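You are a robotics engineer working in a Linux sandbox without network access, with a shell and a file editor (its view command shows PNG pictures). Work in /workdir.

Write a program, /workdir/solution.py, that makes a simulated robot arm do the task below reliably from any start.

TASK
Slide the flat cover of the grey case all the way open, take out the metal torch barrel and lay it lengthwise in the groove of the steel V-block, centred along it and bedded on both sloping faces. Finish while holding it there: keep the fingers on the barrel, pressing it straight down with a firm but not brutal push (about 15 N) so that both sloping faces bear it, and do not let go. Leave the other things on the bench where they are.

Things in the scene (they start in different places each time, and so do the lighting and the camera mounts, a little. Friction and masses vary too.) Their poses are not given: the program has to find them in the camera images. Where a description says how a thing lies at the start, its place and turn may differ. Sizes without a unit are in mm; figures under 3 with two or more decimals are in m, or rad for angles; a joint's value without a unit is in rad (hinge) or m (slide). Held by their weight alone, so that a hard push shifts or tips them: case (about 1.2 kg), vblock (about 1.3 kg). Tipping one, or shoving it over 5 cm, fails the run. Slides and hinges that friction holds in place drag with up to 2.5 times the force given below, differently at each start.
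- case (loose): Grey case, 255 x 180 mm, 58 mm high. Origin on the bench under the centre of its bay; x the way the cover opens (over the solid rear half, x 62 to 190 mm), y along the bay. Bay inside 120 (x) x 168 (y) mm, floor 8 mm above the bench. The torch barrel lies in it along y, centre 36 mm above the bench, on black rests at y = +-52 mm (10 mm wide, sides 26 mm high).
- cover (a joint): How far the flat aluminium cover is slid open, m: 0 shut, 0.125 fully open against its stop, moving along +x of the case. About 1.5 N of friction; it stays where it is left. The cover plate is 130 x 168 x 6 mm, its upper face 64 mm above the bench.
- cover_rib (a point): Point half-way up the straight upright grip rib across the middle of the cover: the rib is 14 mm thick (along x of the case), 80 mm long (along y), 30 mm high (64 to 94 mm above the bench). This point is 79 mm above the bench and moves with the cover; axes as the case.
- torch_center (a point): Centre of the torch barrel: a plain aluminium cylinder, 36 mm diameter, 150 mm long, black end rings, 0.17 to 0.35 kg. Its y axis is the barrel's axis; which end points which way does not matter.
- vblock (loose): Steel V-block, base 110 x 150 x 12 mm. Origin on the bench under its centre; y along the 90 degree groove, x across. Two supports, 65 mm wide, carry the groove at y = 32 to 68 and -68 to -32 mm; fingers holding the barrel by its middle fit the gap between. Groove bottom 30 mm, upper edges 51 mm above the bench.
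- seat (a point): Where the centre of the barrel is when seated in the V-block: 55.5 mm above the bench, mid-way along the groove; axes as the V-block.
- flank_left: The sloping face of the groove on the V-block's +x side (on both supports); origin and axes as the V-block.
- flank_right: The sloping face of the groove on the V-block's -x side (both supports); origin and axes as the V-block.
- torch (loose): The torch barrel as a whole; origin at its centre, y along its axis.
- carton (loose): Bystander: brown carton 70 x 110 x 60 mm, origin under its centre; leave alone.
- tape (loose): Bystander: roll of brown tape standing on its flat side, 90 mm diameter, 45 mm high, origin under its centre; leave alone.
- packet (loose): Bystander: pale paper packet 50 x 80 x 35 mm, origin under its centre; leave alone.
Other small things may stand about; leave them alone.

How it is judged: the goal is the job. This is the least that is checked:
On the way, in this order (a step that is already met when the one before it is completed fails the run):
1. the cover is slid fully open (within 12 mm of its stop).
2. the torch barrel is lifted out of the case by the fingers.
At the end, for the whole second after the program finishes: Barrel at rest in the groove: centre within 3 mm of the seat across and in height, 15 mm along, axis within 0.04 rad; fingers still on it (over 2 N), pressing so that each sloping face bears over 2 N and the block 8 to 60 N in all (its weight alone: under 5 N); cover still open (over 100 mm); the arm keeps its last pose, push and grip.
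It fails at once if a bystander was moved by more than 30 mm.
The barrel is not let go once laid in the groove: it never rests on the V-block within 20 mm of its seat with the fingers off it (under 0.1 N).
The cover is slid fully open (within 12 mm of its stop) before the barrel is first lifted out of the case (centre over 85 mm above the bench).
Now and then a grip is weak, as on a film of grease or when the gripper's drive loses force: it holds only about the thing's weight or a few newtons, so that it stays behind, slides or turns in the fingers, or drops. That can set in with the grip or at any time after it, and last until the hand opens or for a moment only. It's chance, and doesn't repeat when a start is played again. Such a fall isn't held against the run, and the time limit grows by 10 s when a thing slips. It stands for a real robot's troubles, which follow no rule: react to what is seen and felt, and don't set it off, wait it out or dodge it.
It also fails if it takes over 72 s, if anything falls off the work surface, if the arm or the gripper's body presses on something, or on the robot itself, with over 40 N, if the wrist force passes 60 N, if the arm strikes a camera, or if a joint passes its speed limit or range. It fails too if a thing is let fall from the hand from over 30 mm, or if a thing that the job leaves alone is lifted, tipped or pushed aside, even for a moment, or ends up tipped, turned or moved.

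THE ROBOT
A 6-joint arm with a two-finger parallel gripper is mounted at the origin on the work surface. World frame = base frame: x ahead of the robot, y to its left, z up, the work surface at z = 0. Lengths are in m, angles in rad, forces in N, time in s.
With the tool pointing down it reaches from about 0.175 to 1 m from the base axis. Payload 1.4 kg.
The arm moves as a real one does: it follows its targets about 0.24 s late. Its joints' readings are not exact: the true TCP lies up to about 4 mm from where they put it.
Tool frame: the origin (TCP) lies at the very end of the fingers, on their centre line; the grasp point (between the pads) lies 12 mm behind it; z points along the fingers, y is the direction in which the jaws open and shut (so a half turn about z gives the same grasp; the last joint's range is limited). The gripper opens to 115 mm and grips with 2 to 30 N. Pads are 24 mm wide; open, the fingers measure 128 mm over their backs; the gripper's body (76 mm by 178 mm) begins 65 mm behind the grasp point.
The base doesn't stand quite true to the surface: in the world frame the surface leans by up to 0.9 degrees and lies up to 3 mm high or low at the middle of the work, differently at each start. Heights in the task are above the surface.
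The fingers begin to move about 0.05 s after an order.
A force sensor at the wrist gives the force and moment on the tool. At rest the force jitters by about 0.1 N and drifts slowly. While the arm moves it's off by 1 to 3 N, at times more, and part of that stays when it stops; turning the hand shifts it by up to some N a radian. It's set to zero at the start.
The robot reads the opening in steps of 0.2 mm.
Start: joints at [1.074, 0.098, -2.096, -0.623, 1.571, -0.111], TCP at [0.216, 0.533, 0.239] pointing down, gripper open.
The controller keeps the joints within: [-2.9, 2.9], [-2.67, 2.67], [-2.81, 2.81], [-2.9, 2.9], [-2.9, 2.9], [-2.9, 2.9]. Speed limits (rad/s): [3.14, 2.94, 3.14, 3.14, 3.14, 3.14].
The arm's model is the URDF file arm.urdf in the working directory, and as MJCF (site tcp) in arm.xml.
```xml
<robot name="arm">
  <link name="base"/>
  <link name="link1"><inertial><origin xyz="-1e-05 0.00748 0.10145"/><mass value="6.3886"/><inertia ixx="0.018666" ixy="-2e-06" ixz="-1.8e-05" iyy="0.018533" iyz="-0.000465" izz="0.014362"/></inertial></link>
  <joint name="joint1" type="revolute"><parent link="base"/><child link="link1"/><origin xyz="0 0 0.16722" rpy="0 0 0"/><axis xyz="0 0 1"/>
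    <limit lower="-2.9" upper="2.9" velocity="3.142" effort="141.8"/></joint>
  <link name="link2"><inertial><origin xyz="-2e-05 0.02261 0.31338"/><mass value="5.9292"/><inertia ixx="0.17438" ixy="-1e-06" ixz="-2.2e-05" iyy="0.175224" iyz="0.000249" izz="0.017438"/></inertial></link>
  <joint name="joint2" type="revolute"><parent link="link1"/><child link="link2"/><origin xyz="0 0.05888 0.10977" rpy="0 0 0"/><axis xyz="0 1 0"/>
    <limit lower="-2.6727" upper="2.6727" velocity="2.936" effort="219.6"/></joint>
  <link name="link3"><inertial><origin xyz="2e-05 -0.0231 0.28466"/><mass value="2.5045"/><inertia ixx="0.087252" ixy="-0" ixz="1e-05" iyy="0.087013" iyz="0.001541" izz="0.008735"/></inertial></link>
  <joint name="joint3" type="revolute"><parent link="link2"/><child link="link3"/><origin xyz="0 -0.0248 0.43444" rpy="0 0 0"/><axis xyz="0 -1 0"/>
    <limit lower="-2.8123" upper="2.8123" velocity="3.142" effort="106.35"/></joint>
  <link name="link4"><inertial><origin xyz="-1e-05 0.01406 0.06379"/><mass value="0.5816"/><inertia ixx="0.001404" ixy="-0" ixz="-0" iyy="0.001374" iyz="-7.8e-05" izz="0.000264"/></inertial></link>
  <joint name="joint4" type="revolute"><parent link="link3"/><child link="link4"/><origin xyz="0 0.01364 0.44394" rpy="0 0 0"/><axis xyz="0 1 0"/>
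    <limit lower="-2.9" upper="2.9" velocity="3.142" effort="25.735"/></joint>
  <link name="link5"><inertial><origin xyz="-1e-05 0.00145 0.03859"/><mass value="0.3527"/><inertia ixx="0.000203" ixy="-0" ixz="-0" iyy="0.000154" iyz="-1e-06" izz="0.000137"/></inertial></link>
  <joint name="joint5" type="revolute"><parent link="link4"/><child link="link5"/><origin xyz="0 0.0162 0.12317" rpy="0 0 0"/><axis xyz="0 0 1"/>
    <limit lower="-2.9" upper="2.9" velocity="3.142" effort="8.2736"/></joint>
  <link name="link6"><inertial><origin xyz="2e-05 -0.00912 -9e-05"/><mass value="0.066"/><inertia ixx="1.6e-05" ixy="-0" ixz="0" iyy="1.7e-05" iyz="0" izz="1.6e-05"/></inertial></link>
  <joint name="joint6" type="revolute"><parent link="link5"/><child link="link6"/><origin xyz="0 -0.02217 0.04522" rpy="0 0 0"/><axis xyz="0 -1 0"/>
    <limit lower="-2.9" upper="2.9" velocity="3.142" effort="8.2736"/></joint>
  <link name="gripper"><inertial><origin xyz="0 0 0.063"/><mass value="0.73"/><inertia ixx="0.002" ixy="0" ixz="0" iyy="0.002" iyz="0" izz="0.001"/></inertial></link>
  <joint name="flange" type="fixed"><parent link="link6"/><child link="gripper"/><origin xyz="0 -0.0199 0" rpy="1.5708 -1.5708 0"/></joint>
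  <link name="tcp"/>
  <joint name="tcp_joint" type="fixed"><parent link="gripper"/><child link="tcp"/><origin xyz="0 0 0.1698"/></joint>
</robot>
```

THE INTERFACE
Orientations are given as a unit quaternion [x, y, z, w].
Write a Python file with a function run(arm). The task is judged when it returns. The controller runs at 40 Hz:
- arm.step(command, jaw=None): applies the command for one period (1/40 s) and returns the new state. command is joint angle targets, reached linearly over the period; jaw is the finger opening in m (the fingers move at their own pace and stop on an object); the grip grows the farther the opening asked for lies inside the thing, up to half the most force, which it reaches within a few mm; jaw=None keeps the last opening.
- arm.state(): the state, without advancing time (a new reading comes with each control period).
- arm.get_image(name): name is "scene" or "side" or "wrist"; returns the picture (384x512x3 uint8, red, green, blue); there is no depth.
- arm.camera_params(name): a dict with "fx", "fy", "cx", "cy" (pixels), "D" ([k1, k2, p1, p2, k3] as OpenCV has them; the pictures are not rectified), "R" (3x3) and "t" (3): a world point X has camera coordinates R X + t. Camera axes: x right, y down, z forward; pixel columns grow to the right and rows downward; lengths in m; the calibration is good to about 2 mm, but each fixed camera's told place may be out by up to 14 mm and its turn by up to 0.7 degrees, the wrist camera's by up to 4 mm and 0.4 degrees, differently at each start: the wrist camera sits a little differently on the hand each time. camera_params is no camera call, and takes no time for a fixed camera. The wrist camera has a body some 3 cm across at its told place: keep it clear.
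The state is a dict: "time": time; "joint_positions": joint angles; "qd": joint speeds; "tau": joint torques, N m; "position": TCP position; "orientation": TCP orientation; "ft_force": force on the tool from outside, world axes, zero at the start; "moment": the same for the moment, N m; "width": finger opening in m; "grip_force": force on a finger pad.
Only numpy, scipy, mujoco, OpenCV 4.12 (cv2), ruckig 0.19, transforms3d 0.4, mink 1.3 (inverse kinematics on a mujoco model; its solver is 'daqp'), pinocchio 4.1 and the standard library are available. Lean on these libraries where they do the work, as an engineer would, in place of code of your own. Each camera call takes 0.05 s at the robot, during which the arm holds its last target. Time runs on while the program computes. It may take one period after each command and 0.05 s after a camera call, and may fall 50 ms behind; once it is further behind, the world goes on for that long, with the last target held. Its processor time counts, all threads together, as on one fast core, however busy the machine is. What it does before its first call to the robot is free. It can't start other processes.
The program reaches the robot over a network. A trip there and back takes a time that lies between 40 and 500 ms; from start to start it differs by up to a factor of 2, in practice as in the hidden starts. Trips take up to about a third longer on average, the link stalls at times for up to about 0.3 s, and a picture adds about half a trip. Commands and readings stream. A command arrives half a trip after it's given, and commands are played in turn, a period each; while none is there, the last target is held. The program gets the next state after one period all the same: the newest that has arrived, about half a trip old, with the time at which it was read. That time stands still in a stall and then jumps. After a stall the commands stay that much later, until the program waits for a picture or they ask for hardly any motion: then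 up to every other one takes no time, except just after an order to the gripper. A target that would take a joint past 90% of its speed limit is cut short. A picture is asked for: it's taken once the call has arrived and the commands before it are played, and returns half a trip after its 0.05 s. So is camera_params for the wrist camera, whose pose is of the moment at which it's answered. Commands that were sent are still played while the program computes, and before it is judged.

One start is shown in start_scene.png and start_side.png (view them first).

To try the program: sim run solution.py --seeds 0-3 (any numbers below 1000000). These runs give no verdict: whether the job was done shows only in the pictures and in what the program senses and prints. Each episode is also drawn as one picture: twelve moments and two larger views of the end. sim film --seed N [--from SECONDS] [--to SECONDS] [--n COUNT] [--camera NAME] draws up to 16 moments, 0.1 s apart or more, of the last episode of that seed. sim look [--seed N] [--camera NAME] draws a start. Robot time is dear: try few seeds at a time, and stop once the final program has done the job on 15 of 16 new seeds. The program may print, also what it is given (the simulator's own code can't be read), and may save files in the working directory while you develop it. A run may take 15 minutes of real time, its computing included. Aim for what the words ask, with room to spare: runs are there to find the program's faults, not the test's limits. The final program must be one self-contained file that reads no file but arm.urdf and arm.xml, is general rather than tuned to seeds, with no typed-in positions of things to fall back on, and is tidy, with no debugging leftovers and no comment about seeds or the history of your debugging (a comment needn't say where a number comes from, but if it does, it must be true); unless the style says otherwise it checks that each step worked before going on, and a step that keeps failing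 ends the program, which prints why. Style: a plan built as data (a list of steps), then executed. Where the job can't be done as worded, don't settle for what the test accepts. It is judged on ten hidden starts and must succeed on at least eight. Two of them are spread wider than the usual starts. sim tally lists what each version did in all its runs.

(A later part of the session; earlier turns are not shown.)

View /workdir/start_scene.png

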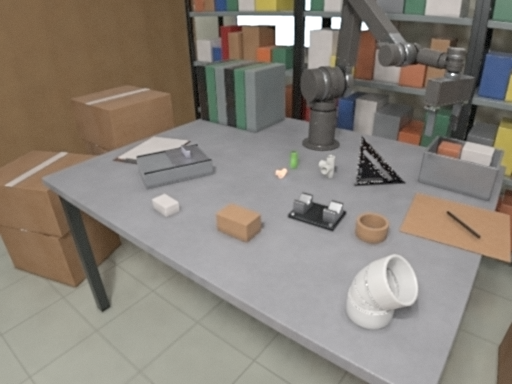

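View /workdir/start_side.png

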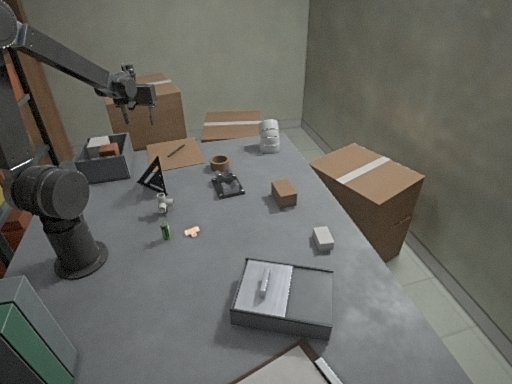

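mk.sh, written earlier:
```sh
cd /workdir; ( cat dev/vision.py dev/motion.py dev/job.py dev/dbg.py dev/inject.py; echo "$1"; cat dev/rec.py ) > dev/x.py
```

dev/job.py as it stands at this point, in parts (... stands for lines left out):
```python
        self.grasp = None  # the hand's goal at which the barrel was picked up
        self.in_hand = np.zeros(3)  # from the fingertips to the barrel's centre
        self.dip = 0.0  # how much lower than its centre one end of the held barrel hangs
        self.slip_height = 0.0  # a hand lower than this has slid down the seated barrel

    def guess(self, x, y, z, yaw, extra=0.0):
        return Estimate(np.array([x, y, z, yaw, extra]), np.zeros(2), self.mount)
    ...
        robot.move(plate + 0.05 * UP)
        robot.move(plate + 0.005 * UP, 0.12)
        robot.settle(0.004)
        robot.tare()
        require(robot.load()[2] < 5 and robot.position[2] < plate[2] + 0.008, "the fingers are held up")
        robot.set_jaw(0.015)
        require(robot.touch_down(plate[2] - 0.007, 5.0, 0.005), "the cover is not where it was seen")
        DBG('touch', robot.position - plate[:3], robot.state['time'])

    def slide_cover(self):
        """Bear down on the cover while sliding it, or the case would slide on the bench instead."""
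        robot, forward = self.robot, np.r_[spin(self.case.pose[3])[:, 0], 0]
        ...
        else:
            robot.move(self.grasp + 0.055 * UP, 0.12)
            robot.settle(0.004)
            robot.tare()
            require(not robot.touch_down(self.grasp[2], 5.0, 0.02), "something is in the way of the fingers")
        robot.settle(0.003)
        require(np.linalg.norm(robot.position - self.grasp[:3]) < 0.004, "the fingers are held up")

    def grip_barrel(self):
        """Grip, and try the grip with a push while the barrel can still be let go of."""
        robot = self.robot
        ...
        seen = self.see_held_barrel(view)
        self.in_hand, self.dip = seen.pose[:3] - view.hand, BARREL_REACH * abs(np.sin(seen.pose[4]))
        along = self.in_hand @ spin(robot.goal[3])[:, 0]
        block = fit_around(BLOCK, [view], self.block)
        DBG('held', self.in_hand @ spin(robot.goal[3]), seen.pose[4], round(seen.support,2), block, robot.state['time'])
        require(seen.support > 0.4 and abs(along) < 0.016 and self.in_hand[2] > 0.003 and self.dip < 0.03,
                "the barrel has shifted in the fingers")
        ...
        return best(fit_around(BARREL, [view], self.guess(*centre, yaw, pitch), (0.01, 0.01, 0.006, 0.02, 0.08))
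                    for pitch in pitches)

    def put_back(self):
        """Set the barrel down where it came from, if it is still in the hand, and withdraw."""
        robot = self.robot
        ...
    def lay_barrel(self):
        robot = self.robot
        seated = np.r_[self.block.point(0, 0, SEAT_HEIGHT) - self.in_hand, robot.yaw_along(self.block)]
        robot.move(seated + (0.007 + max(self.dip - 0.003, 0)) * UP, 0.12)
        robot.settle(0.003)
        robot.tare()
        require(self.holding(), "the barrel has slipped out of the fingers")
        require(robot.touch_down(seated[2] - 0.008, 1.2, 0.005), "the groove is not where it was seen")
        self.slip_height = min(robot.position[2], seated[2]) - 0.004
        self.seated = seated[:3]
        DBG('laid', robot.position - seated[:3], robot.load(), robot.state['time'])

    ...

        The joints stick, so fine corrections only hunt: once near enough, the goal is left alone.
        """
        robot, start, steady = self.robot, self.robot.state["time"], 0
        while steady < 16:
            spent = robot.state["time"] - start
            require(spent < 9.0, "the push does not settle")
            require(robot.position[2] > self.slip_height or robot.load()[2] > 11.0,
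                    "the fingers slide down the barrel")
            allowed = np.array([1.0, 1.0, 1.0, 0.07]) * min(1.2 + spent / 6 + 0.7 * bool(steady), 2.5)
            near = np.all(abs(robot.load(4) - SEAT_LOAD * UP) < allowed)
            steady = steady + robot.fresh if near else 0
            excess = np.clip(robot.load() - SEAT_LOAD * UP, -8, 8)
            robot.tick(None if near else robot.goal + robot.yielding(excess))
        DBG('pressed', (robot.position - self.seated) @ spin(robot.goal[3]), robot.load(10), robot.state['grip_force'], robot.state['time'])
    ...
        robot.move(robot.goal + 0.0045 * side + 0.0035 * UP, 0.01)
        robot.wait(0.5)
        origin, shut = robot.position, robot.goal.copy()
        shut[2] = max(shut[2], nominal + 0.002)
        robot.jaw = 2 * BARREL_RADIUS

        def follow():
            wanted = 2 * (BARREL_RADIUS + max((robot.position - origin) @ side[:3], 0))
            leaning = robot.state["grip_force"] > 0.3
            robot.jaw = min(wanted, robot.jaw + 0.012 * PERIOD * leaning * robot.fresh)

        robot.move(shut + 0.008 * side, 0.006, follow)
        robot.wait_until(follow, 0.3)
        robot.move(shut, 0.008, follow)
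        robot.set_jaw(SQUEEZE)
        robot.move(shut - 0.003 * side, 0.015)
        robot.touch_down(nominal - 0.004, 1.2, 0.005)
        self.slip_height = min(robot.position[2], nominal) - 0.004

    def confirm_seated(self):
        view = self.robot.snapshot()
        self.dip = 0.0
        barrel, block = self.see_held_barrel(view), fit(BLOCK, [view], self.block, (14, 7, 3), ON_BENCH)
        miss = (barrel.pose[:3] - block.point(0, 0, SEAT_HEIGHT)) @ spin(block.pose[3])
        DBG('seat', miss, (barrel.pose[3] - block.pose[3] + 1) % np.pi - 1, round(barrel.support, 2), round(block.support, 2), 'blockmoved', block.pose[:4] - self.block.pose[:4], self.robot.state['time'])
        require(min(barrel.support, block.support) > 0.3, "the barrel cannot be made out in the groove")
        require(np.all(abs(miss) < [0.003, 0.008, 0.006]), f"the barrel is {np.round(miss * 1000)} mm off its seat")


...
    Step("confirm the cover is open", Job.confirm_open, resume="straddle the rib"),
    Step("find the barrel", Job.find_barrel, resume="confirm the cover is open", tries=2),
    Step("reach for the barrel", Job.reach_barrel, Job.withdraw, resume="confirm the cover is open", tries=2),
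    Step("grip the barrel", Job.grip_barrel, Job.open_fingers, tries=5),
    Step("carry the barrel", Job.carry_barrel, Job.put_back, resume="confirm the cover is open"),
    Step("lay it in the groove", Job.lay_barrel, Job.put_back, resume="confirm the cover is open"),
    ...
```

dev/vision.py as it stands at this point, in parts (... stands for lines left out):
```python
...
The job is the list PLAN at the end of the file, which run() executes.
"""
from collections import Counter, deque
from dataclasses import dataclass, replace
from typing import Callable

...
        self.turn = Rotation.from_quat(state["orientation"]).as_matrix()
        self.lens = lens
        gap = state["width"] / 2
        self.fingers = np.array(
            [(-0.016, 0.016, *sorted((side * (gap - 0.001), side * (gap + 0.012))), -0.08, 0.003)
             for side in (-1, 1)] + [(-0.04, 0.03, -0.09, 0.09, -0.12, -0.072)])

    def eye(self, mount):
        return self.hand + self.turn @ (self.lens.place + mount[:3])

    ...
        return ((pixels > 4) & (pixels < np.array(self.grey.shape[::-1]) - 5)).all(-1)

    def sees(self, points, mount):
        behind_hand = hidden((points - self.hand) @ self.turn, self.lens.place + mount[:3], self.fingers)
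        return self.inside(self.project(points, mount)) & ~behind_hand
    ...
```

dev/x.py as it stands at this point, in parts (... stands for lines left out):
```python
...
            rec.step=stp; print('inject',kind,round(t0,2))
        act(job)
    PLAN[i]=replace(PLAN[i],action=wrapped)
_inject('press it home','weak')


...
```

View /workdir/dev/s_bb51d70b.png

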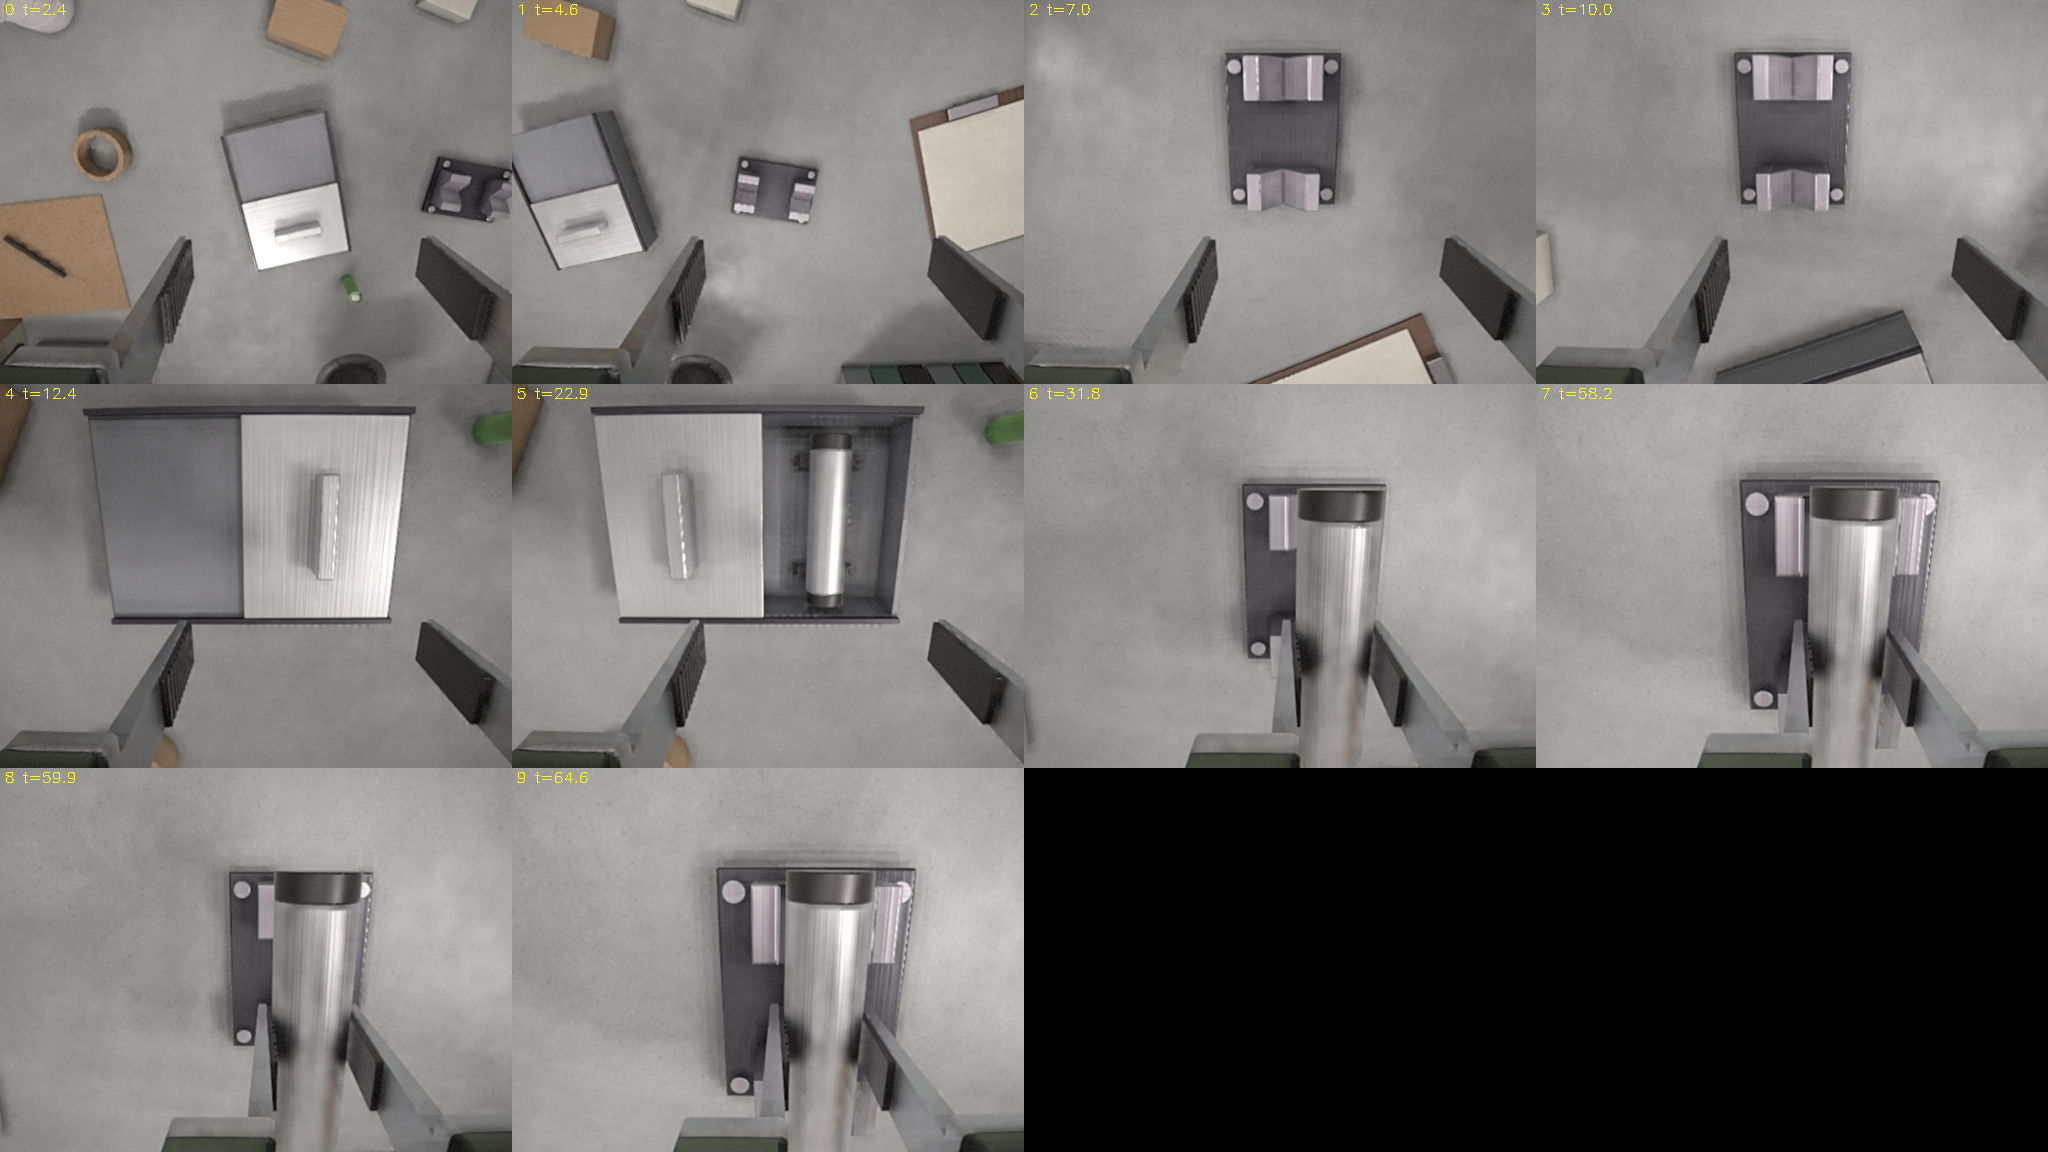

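```bash
cd /workdir; python - <<'E'
j=open('dev/job.py').read()
def rep(a,b):
    global j
    assert a in j,a
    j=j.replace(a,b)
rep('''        self.slip_height = 0.0  # a hand lower than this has slid down the seated barrel
''','')
rep('''        self.slip_height = min(robot.position[2], seated[2]) - 0.004
''','')
rep('''        self.slip_height = min(robot.position[2], nominal) - 0.004
''','')
rep('''        robot, start, steady = self.robot, self.robot.state["time"], 0
        while steady < 16:
            spent = robot.state["time"] - start
            require(spent < 9.0, "the push does not settle")
            require(robot.position[2] > self.slip_height or robot.load()[2] > 11.0,
                    "the fingers slide down the barrel")
''','''        robot, start, steady = self.robot, self.robot.state["time"], 0
        firm_time, firm_height = 0.0, robot.position[2]
        while steady < 16:
            spent = robot.state["time"] - start
            if robot.load()[2] > 0.75 * SEAT_LOAD:
                firm_time, firm_height = spent, robot.position[2]
            require(spent < firm_time + 2.5 or robot.position[2] > firm_height - 0.002,
                    "the fingers slide down the barrel")
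            require(spent < 9.0, "the push does not settle")
''')
rep("shut[2] = max(shut[2], nominal + 0.002)","shut[2] = nominal + 0.003")
rep('''            wanted = 2 * (BARREL_RADIUS + max((robot.position - origin) @ side[:3], 0))
''','''            shift = min((robot.position - origin) @ side[:3], (robot.goal - shut) @ side)
            wanted = 2 * (BARREL_RADIUS + max(shift, 0))
''')
rep("        robot.move(shut, 0.008, follow)\n","        robot.move(shut, 0.007, follow)\n")
rep("block = fit_around(BLOCK, [view], self.block)\n        DBG('held'","block = self.see_block_past_barrel(view)\n        DBG('held'")
rep('''    def put_back(self):''','''    def see_block_past_barrel(self, view):
        return fit_around(BLOCK, [view.with_barrel_in_hand()], self.block, (0.01, 0.01, 0.0005, 0.05, 0))

    def put_back(self):''')
rep("fit(BLOCK, [view], self.block, (14, 7, 3), ON_BENCH)","self.see_block_past_barrel(view)")
rep('''        robot.move(seated + (0.007 + max(self.dip - 0.003, 0)) * UP, 0.12)
        robot.settle(0.003)
''','''        robot.tare()
        robot.move(seated + (0.008 + max(self.dip - 0.003, 0)) * UP, 0.12)
        robot.settle(0.003)
        if robot.load(4)[2] > 1.5:
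            robot.move(robot.goal + 0.005 * UP, 0.05)
            robot.wait(0.5)
''')
rep('Job.open_fingers, tries=5','Job.open_fingers, tries=6')
rep("[0.003, 0.008, 0.006]","[0.003, 0.009, 0.008]")
open('dev/job.py','w').write(j)
j=open('dev/vision.py').read()
rep('''    def eye(self, mount):''','''    def with_barrel_in_hand(self):
        view = copy(self)
        view.fingers = np.vstack([self.fingers, (-0.08, 0.08, -0.019, 0.019, -0.027, -0.003)])
        return view

    def eye(self, mount):''')
rep("from dataclasses import","from copy import copy\nfrom dataclasses import")
j=j.replace("fingers = np.array(","obstacles = np.array(").replace("self.fingers","self.obstacles").replace("view.fingers","view.obstacles")
open('dev/vision.py','w').write(j)
E
sh dev/mk.sh "_inject('press it home','weak')"; sim run dev/x.py --seeds 8-9 | cut -c1-170;  sh dev/mk.sh "_inject('carry the barrel','drop',1.6)"; sim run dev/x.py --seeds 10-11 | cut -c1-170
```

```text
seed 8: ran (54.48 s, 1.34 s of it while the program computed)
  peaks (forces smoothed over 0.04 s; joint_speed as a share of its limit): {'wrist_N': 17.4, 'joint_speed': 0.69}
  printed:
    survey [ 0.4022  0.1787 -0.003   6.2263  0.    ] lean[0.0035 0.0026] m[0. 0. 0. 0. 0. 0.] s=0.65 [ 0.3894 -0.2454  0.0032  3.0098  0.    ] lean[-0.0007  0.0003] m[0. 
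    block [ 0.39   -0.2472  0.0029  3.0121  0.    ] lean[-0.0021  0.0005] m[0.0023 0.0012 0.     0.0016 0.0007 0.0001] s=0.78
    case [0.391  0.1787 0.0026 6.2212 0.0141] lean[0.0025 0.0032] m[0.0023 0.0012 0.     0.0016 0.0007 0.0001] s=0.76
    touch [ 0.0002  0.     -0.0003] 16.3667
    slid [3.2 3.2 3.6 3.3 3.4 3.4 3.8 3.5 3.3 3.5 3.8 3.2 3.1 3.4 3.5 3.2] 0.0023 [-7.0028  0.2567 15.2479  0.0115] 19.8167
    case [0.3931 0.1787 0.0025 6.2181 0.1249] lean[0.0029 0.0025] m[0.0023 0.0012 0.     0.0016 0.0007 0.0001] s=0.77
    barrel [0.3936 0.176  0.0403 6.2176 0.0012] lean[0.003  0.0025] m[0.0023 0.0012 0.     0.0016 0.0007 0.0001] s=0.91 [ 0.0005 -0.0026  0.0019]
    grip [-0.0249 -0.0258 -0.7021 -0.006 ] 0.0357 15.0218 25.1333
    25.7 s, grip the barrel: the barrel slides in the fingers
    grip [ 0.2323 -0.2001  0.6046 -0.    ] 0.0357 15.0227 27.2083
    proof [ 1.6173  0.9417 12.0305  0.0141] -0.0002 28.1333
    28.9 s, carry the barrel: the barrel has slipped out of the fingers
    case [0.3932 0.1789 0.0021 6.2176 0.125 ] lean[0.0032 0.0022] m[0.0023 0.0012 0.     0.0016 0.0007 0.0001] s=0.76
    barrel [0.393  0.1756 0.0398 6.2144 0.0011] lean[0.0033 0.0022] m[0.0023 0.0012 0.     0.0016 0.0007 0.0001] s=0.89 [-0.0001 -0.0031  0.0017]
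    grip [-0.267  -0.1262 -0.5017 -0.0097] 0.0357 15.0161 35.2167
    proof [ 2.6873  1.7115 12.0791  0.0011] -0.0002 36.2667
    held [0.0028 0.001  0.0137] 0.0492 0.8 [ 0.3893 -0.2478  0.0029  3.0176  0.    ] lean[-0.0023  0.0008] m[0.0023 0.0012 0.     0.0016 0.0007 0.0001] s=0.44 39.9833
    laid [ 0.0001 -0.      0.0035] [ 1.0951 -0.1682  1.2949  0.0323] 43.15
    inject weak 43.15
    45.6 s, press it home: the fingers slide down the barrel
    weak cleared 47.35
    pressed [-0.0016  0.0001  0.0014] [ 0.3816  0.3665 16.6727 -0.0156] 14.9994 52.45
    seat [-0.0004 -0.0022  0.0018] -0.0004 0.85 0.62 blockmoved [-0.0004  0.0004 -0.0005 -0.0008] 52.5833
    pressed [-0.0016  0.0001  0.0014] [ 0.6081  0.2636 16.5892 -0.015 ] 14.9995 53.125
    Done at 53.1 s: the groove bears 16.6 N.
    REC c4bbf63d
seed 9: ran (45.31 s, 1.13 s of it while the program computed)
  peaks (forces smoothed over 0.04 s; joint_speed as a share of its limit): {'wrist_N': 22.66, 'joint_speed': 0.6}
  printed:
    survey [ 0.3929 -0.1964 -0.0019  0.1314  0.    ] lean[-0.002   0.0027] m[0. 0. 0. 0. 0. 0.] s=0.68 [ 0.4812  0.2579 -0.0027  0.4222  0.    ] lean[0.0007 0.0001] m[0. 
    block [0.4799 0.2593 0.0013 0.4222 0.    ] lean[0.0005 0.0018] m[ 0.001  -0.001  -0.      0.0001 -0.0007 -0.0002] s=0.84
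    case [ 0.3805 -0.1964  0.005   0.1329  0.0127] lean[-0.0015  0.0011] m[ 0.001  -0.001  -0.      0.0001 -0.0007 -0.0002] s=0.76
    touch [ 0.0001 -0.0001 -0.0003] 16.6083
    slid [1.7 1.9 2.5 2.4 2.  2.2 2.3 2.  2.8 2.4 2.2 2.2 2.  2.2 1.8 2.  7. ] 0.0014 [-8.3129 -0.0733 17.2711 -0.0154] 20.1333
    case [ 0.3821 -0.1965  0.0048  0.1352  0.1249] lean[-0.0027  0.0033] m[ 0.001  -0.001  -0.      0.0001 -0.0007 -0.0002] s=0.72
    barrel [ 0.3826 -0.2003  0.0419  0.1352 -0.0018] lean[-0.0029  0.0033] m[ 0.001  -0.001  -0.      0.0001 -0.0007 -0.0002] s=0.84 [-0.0001 -0.004   0.0011]
    grip [-1.7494 -0.9059 -0.2678 -0.0001] 0.0357 14.9996 25.575
    proof [ 2.4725 -2.4172 12.1219  0.0219] -0.0002 26.65
    held [0.0003 0.0003 0.0115] 0.0146 0.86 [0.48   0.2589 0.0012 0.4222 0.    ] lean[0.0004 0.0017] m[ 0.001  -0.001  -0.      0.0001 -0.0007 -0.0002] s=0.41 30.4167
    laid [-0.     -0.      0.0017] [-0.7099 -0.6669  1.4114  0.0422] 33.8167
    inject weak 33.82
    36.3 s, press it home: the fingers slide down the barrel
    weak cleared 37.93
    pressed [-0.      0.0018  0.0008] [ 0.676   0.2977 16.3649  0.0109] 14.9989 43.2417
    seat [-0.0001  0.0015  0.0017] 0.0051 0.77 0.59 blockmoved [-0.0014 -0.0014 -0.0002 -0.002 ] 43.3917
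    pressed [-0.      0.0018  0.0008] [ 0.6128  0.313  16.4259  0.011 ] 14.9991 43.9417
    Done at 43.9 s: the groove bears 16.4 N.
    REC 3da8761b
seed 8 drawn, picture: /workdir/pics/film_15_8.png
seed 9 drawn, picture: /workdir/pics/film_15_9.png
2 run
seed 10: ran (56.33 s, 2.07 s of it while the program computed)
  peaks (forces smoothed over 0.04 s; joint_speed as a share of its limit): {'wrist_N': 17.92, 'joint_speed': 0.59}
  printed:
    survey [ 0.5626  0.1082 -0.0016  5.7255  0.    ] lean[0.0025 0.0033] m[0. 0. 0. 0. 0. 0.] s=0.66 [ 0.5568 -0.2087 -0.0033  0.3425  0.    ] lean[-0.001  -0.0005] m[0. 
    block [ 0.5581 -0.213  -0.0012  0.3489  0.    ] lean[-0.0009  0.0001] m[0.0034 0.0033 0.0002 0.0016 0.0017 0.0003] s=0.83
    case [0.5415 0.1182 0.0009 5.7231 0.0287] lean[0.0056 0.0043] m[0.0034 0.0033 0.0002 0.0016 0.0017 0.0003] s=0.77
    touch [ 0.0001 -0.      0.003 ] 15.1917
    slid [2.  2.  2.  1.8 2.3 1.8 2.2 2.  2.5 1.5 2.1 2.  1.9 1.9] 0.0027 [-5.7447  2.6715 14.8987 -0.005 ] 18.1917
    case [0.5439 0.1172 0.001  5.7231 0.1247] lean[0.0062 0.0041] m[0.0034 0.0033 0.0002 0.0016 0.0017 0.0003] s=0.81
    barrel [0.5433 0.1157 0.0369 5.7242 0.0007] lean[0.0062 0.0041] m[0.0034 0.0033 0.0002 0.0016 0.0017 0.0003] s=0.81 [ 0.     -0.0015 -0.    ]
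    grip [ 1.0655 -0.193  -0.1295 -0.0047] 0.0357 11.7557 23.4833
    proof [ 3.9052  1.0383 12.2359  0.0124] -0.0002 24.5333
    inject drop 26.4
    26.7 s, carry the barrel: the barrel has slipped out of the fingers
    case [0.5442 0.1173 0.0008 5.7229 0.1246] lean[0.0064 0.0037] m[0.0034 0.0033 0.0002 0.0016 0.0017 0.0003] s=0.82
    barrel [ 0.5473  0.1222  0.037   5.673  -0.0011] lean[0.0063 0.0038] m[0.0034 0.0033 0.0002 0.0016 0.0017 0.0003] s=0.35 [-0.0002  0.0059  0.0002]
    rough [ 0.368  -0.1087  0.0103  0.2982 -0.0155] lean[-0. -0.] m[0.0034 0.0033 0.0002 0.0016 0.0017 0.0003] s=0.71
    close [ 0.3624 -0.111   0.022   0.2986 -0.0029] lean[-0.  0.] m[0.0034 0.0033 0.0002 0.0016 0.0017 0.0003] s=0.86
    grip [ 0.7029 -0.3769 -0.2749 -0.0097] 0.0357 10.6324 44.9167
    proof [ 1.6573 -1.0427 12.183   0.0107] -0.0001 45.8667
    held [ 0.0012 -0.0004  0.0134] 0.0266 0.81 [ 0.5581 -0.213  -0.0012  0.3312  0.    ] lean[-0.0011  0.0003] m[0.0034 0.0033 0.0002 0.0016 0.0017 0.0003] s=0.43 48.9167
    laid [-0.0001 -0.0001  0.0054] [-1.5982 -0.4929  2.0766 -0.0337] 51.5083
    pressed [0.0004 0.0003 0.0044] [ 0.685  -0.3777 16.3248 -0.0349] 15.0002 54.2833
    seat [-0.     -0.0001  0.0022] 0.0019 0.76 0.63 blockmoved [ 0.0003  0.0002 -0.0004  0.0003] 54.4333
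    pressed [0.0004 0.0003 0.0044] [ 0.5898 -0.3687 16.363  -0.0369] 15.0003 54.975
    Done at 55.0 s: the groove bears 16.4 N.
    REC e49d103c
seed 11: ran (57.55 s, 2.0 s of it while the program computed)
  peaks (forces smoothed over 0.04 s; joint_speed as a share of its limit): {'wrist_N': 19.21, 'joint_speed': 0.68}
  printed:
    survey [ 0.3556  0.2864 -0.0154  6.2129  0.    ] lean[0.0008 0.0008] m[0. 0. 0. 0. 0. 0.] s=0.78 [ 0.5428 -0.236  -0.0011  2.7741  0.    ] lean[-0.001   0.0002] m[0. 
    block [ 0.5472 -0.2337 -0.0023  2.7727  0.    ] lean[-0.0026 -0.0016] m[ 0.0045 -0.0011 -0.      0.002  -0.0011 -0.0003] s=0.78
    case [ 0.3454  0.2908 -0.0047  6.2026  0.0179] lean[-0.0006  0.0014] m[ 0.0045 -0.0011 -0.      0.002  -0.0011 -0.0003] s=0.79
    touch [0.0001 0.     0.0015] 15.8333
    slid [3.1 3.2 3.5 4.1 3.8 4.1 3.6 3.9 3.8 3.1 3.3 3.2 3.5 3.4] 0.0018 [-6.2028  0.4041 14.9499 -0.0003] 18.9083
    case [ 0.3477  0.2907 -0.0048  6.2028  0.1246] lean[-0.0005 -0.0007] m[ 0.0045 -0.0011 -0.      0.002  -0.0011 -0.0003] s=0.80
    barrel [0.3476 0.291  0.0322 6.2009 0.0005] lean[-0.0005 -0.0007] m[ 0.0045 -0.0011 -0.      0.002  -0.0011 -0.0003] s=0.91 [-0.0001  0.0003  0.0009]
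    grip [-0.37   -0.1847 -0.4572 -0.0051] 0.0357 15.0254 24.3167
    proof [ 2.112   2.518  12.0662  0.0149] -0.0002 25.3917
    inject drop 27.24
    27.4 s, carry the barrel: the barrel has slipped out of the fingers
    case [ 0.3478  0.2909 -0.0053  6.2029  0.1247] lean[-0.0004 -0.0023] m[ 0.0045 -0.0011 -0.      0.002  -0.0011 -0.0003] s=0.76
    barrel [ 0.3391  0.2987  0.0279  6.208  -0.0032] lean[-0.0006 -0.0023] m[ 0.0045 -0.0011 -0.      0.002  -0.0011 -0.0003] s=0.39 [-0.0091  0.007  -0.0028]
    rough [ 0.4792  0.0951  0.01    3.0588 -0.0176] lean[ 0. -0.] m[ 0.0045 -0.0011 -0.      0.002  -0.0011 -0.0003] s=0.85
    close [ 0.4791  0.0973  0.0159  3.0682 -0.0438] lean[ 0. -0.] m[ 0.0045 -0.0011 -0.      0.002  -0.0011 -0.0003] s=0.74
    grip [-0.5649  0.0637 -1.1296 -0.0083] 0.0357 15.0222 44.6417
    proof [ 3.0838  0.6368 12.0329  0.0089] -0.0001 45.7917
    held [0.0002 0.0009 0.0111] 0.0303 0.8 [ 0.5466 -0.2335 -0.0024  2.7756  0.    ] lean[-0.0023 -0.0021] m[ 0.0045 -0.0011 -0.      0.002  -0.0011 -0.0003] s=0.46 49.36
    laid [-0.     -0.      0.0031] [-1.3366  0.8982  2.3542 -0.0125] 52.425
    pressed [-0.     -0.      0.0016] [ 0.7371 -0.3446 16.3095 -0.018 ] 14.9993 55.4833
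    seat [ 0.0008 -0.001   0.0018] -0.0031 0.86 0.58 blockmoved [ 0.0006 -0.0005  0.0003  0.002 ] 55.625
    pressed [-0.     -0.      0.0016] [ 0.7287 -0.3541 16.3924 -0.0212] 14.9993 56.175
    Done at 56.2 s: the groove bears 16.4 N.
    REC a01e39a0
seed 10 drawn, picture: /workdir/pics/film_17_10.png
seed 11 drawn, picture: /workdir/pics/film_17_11.png
2 run
```

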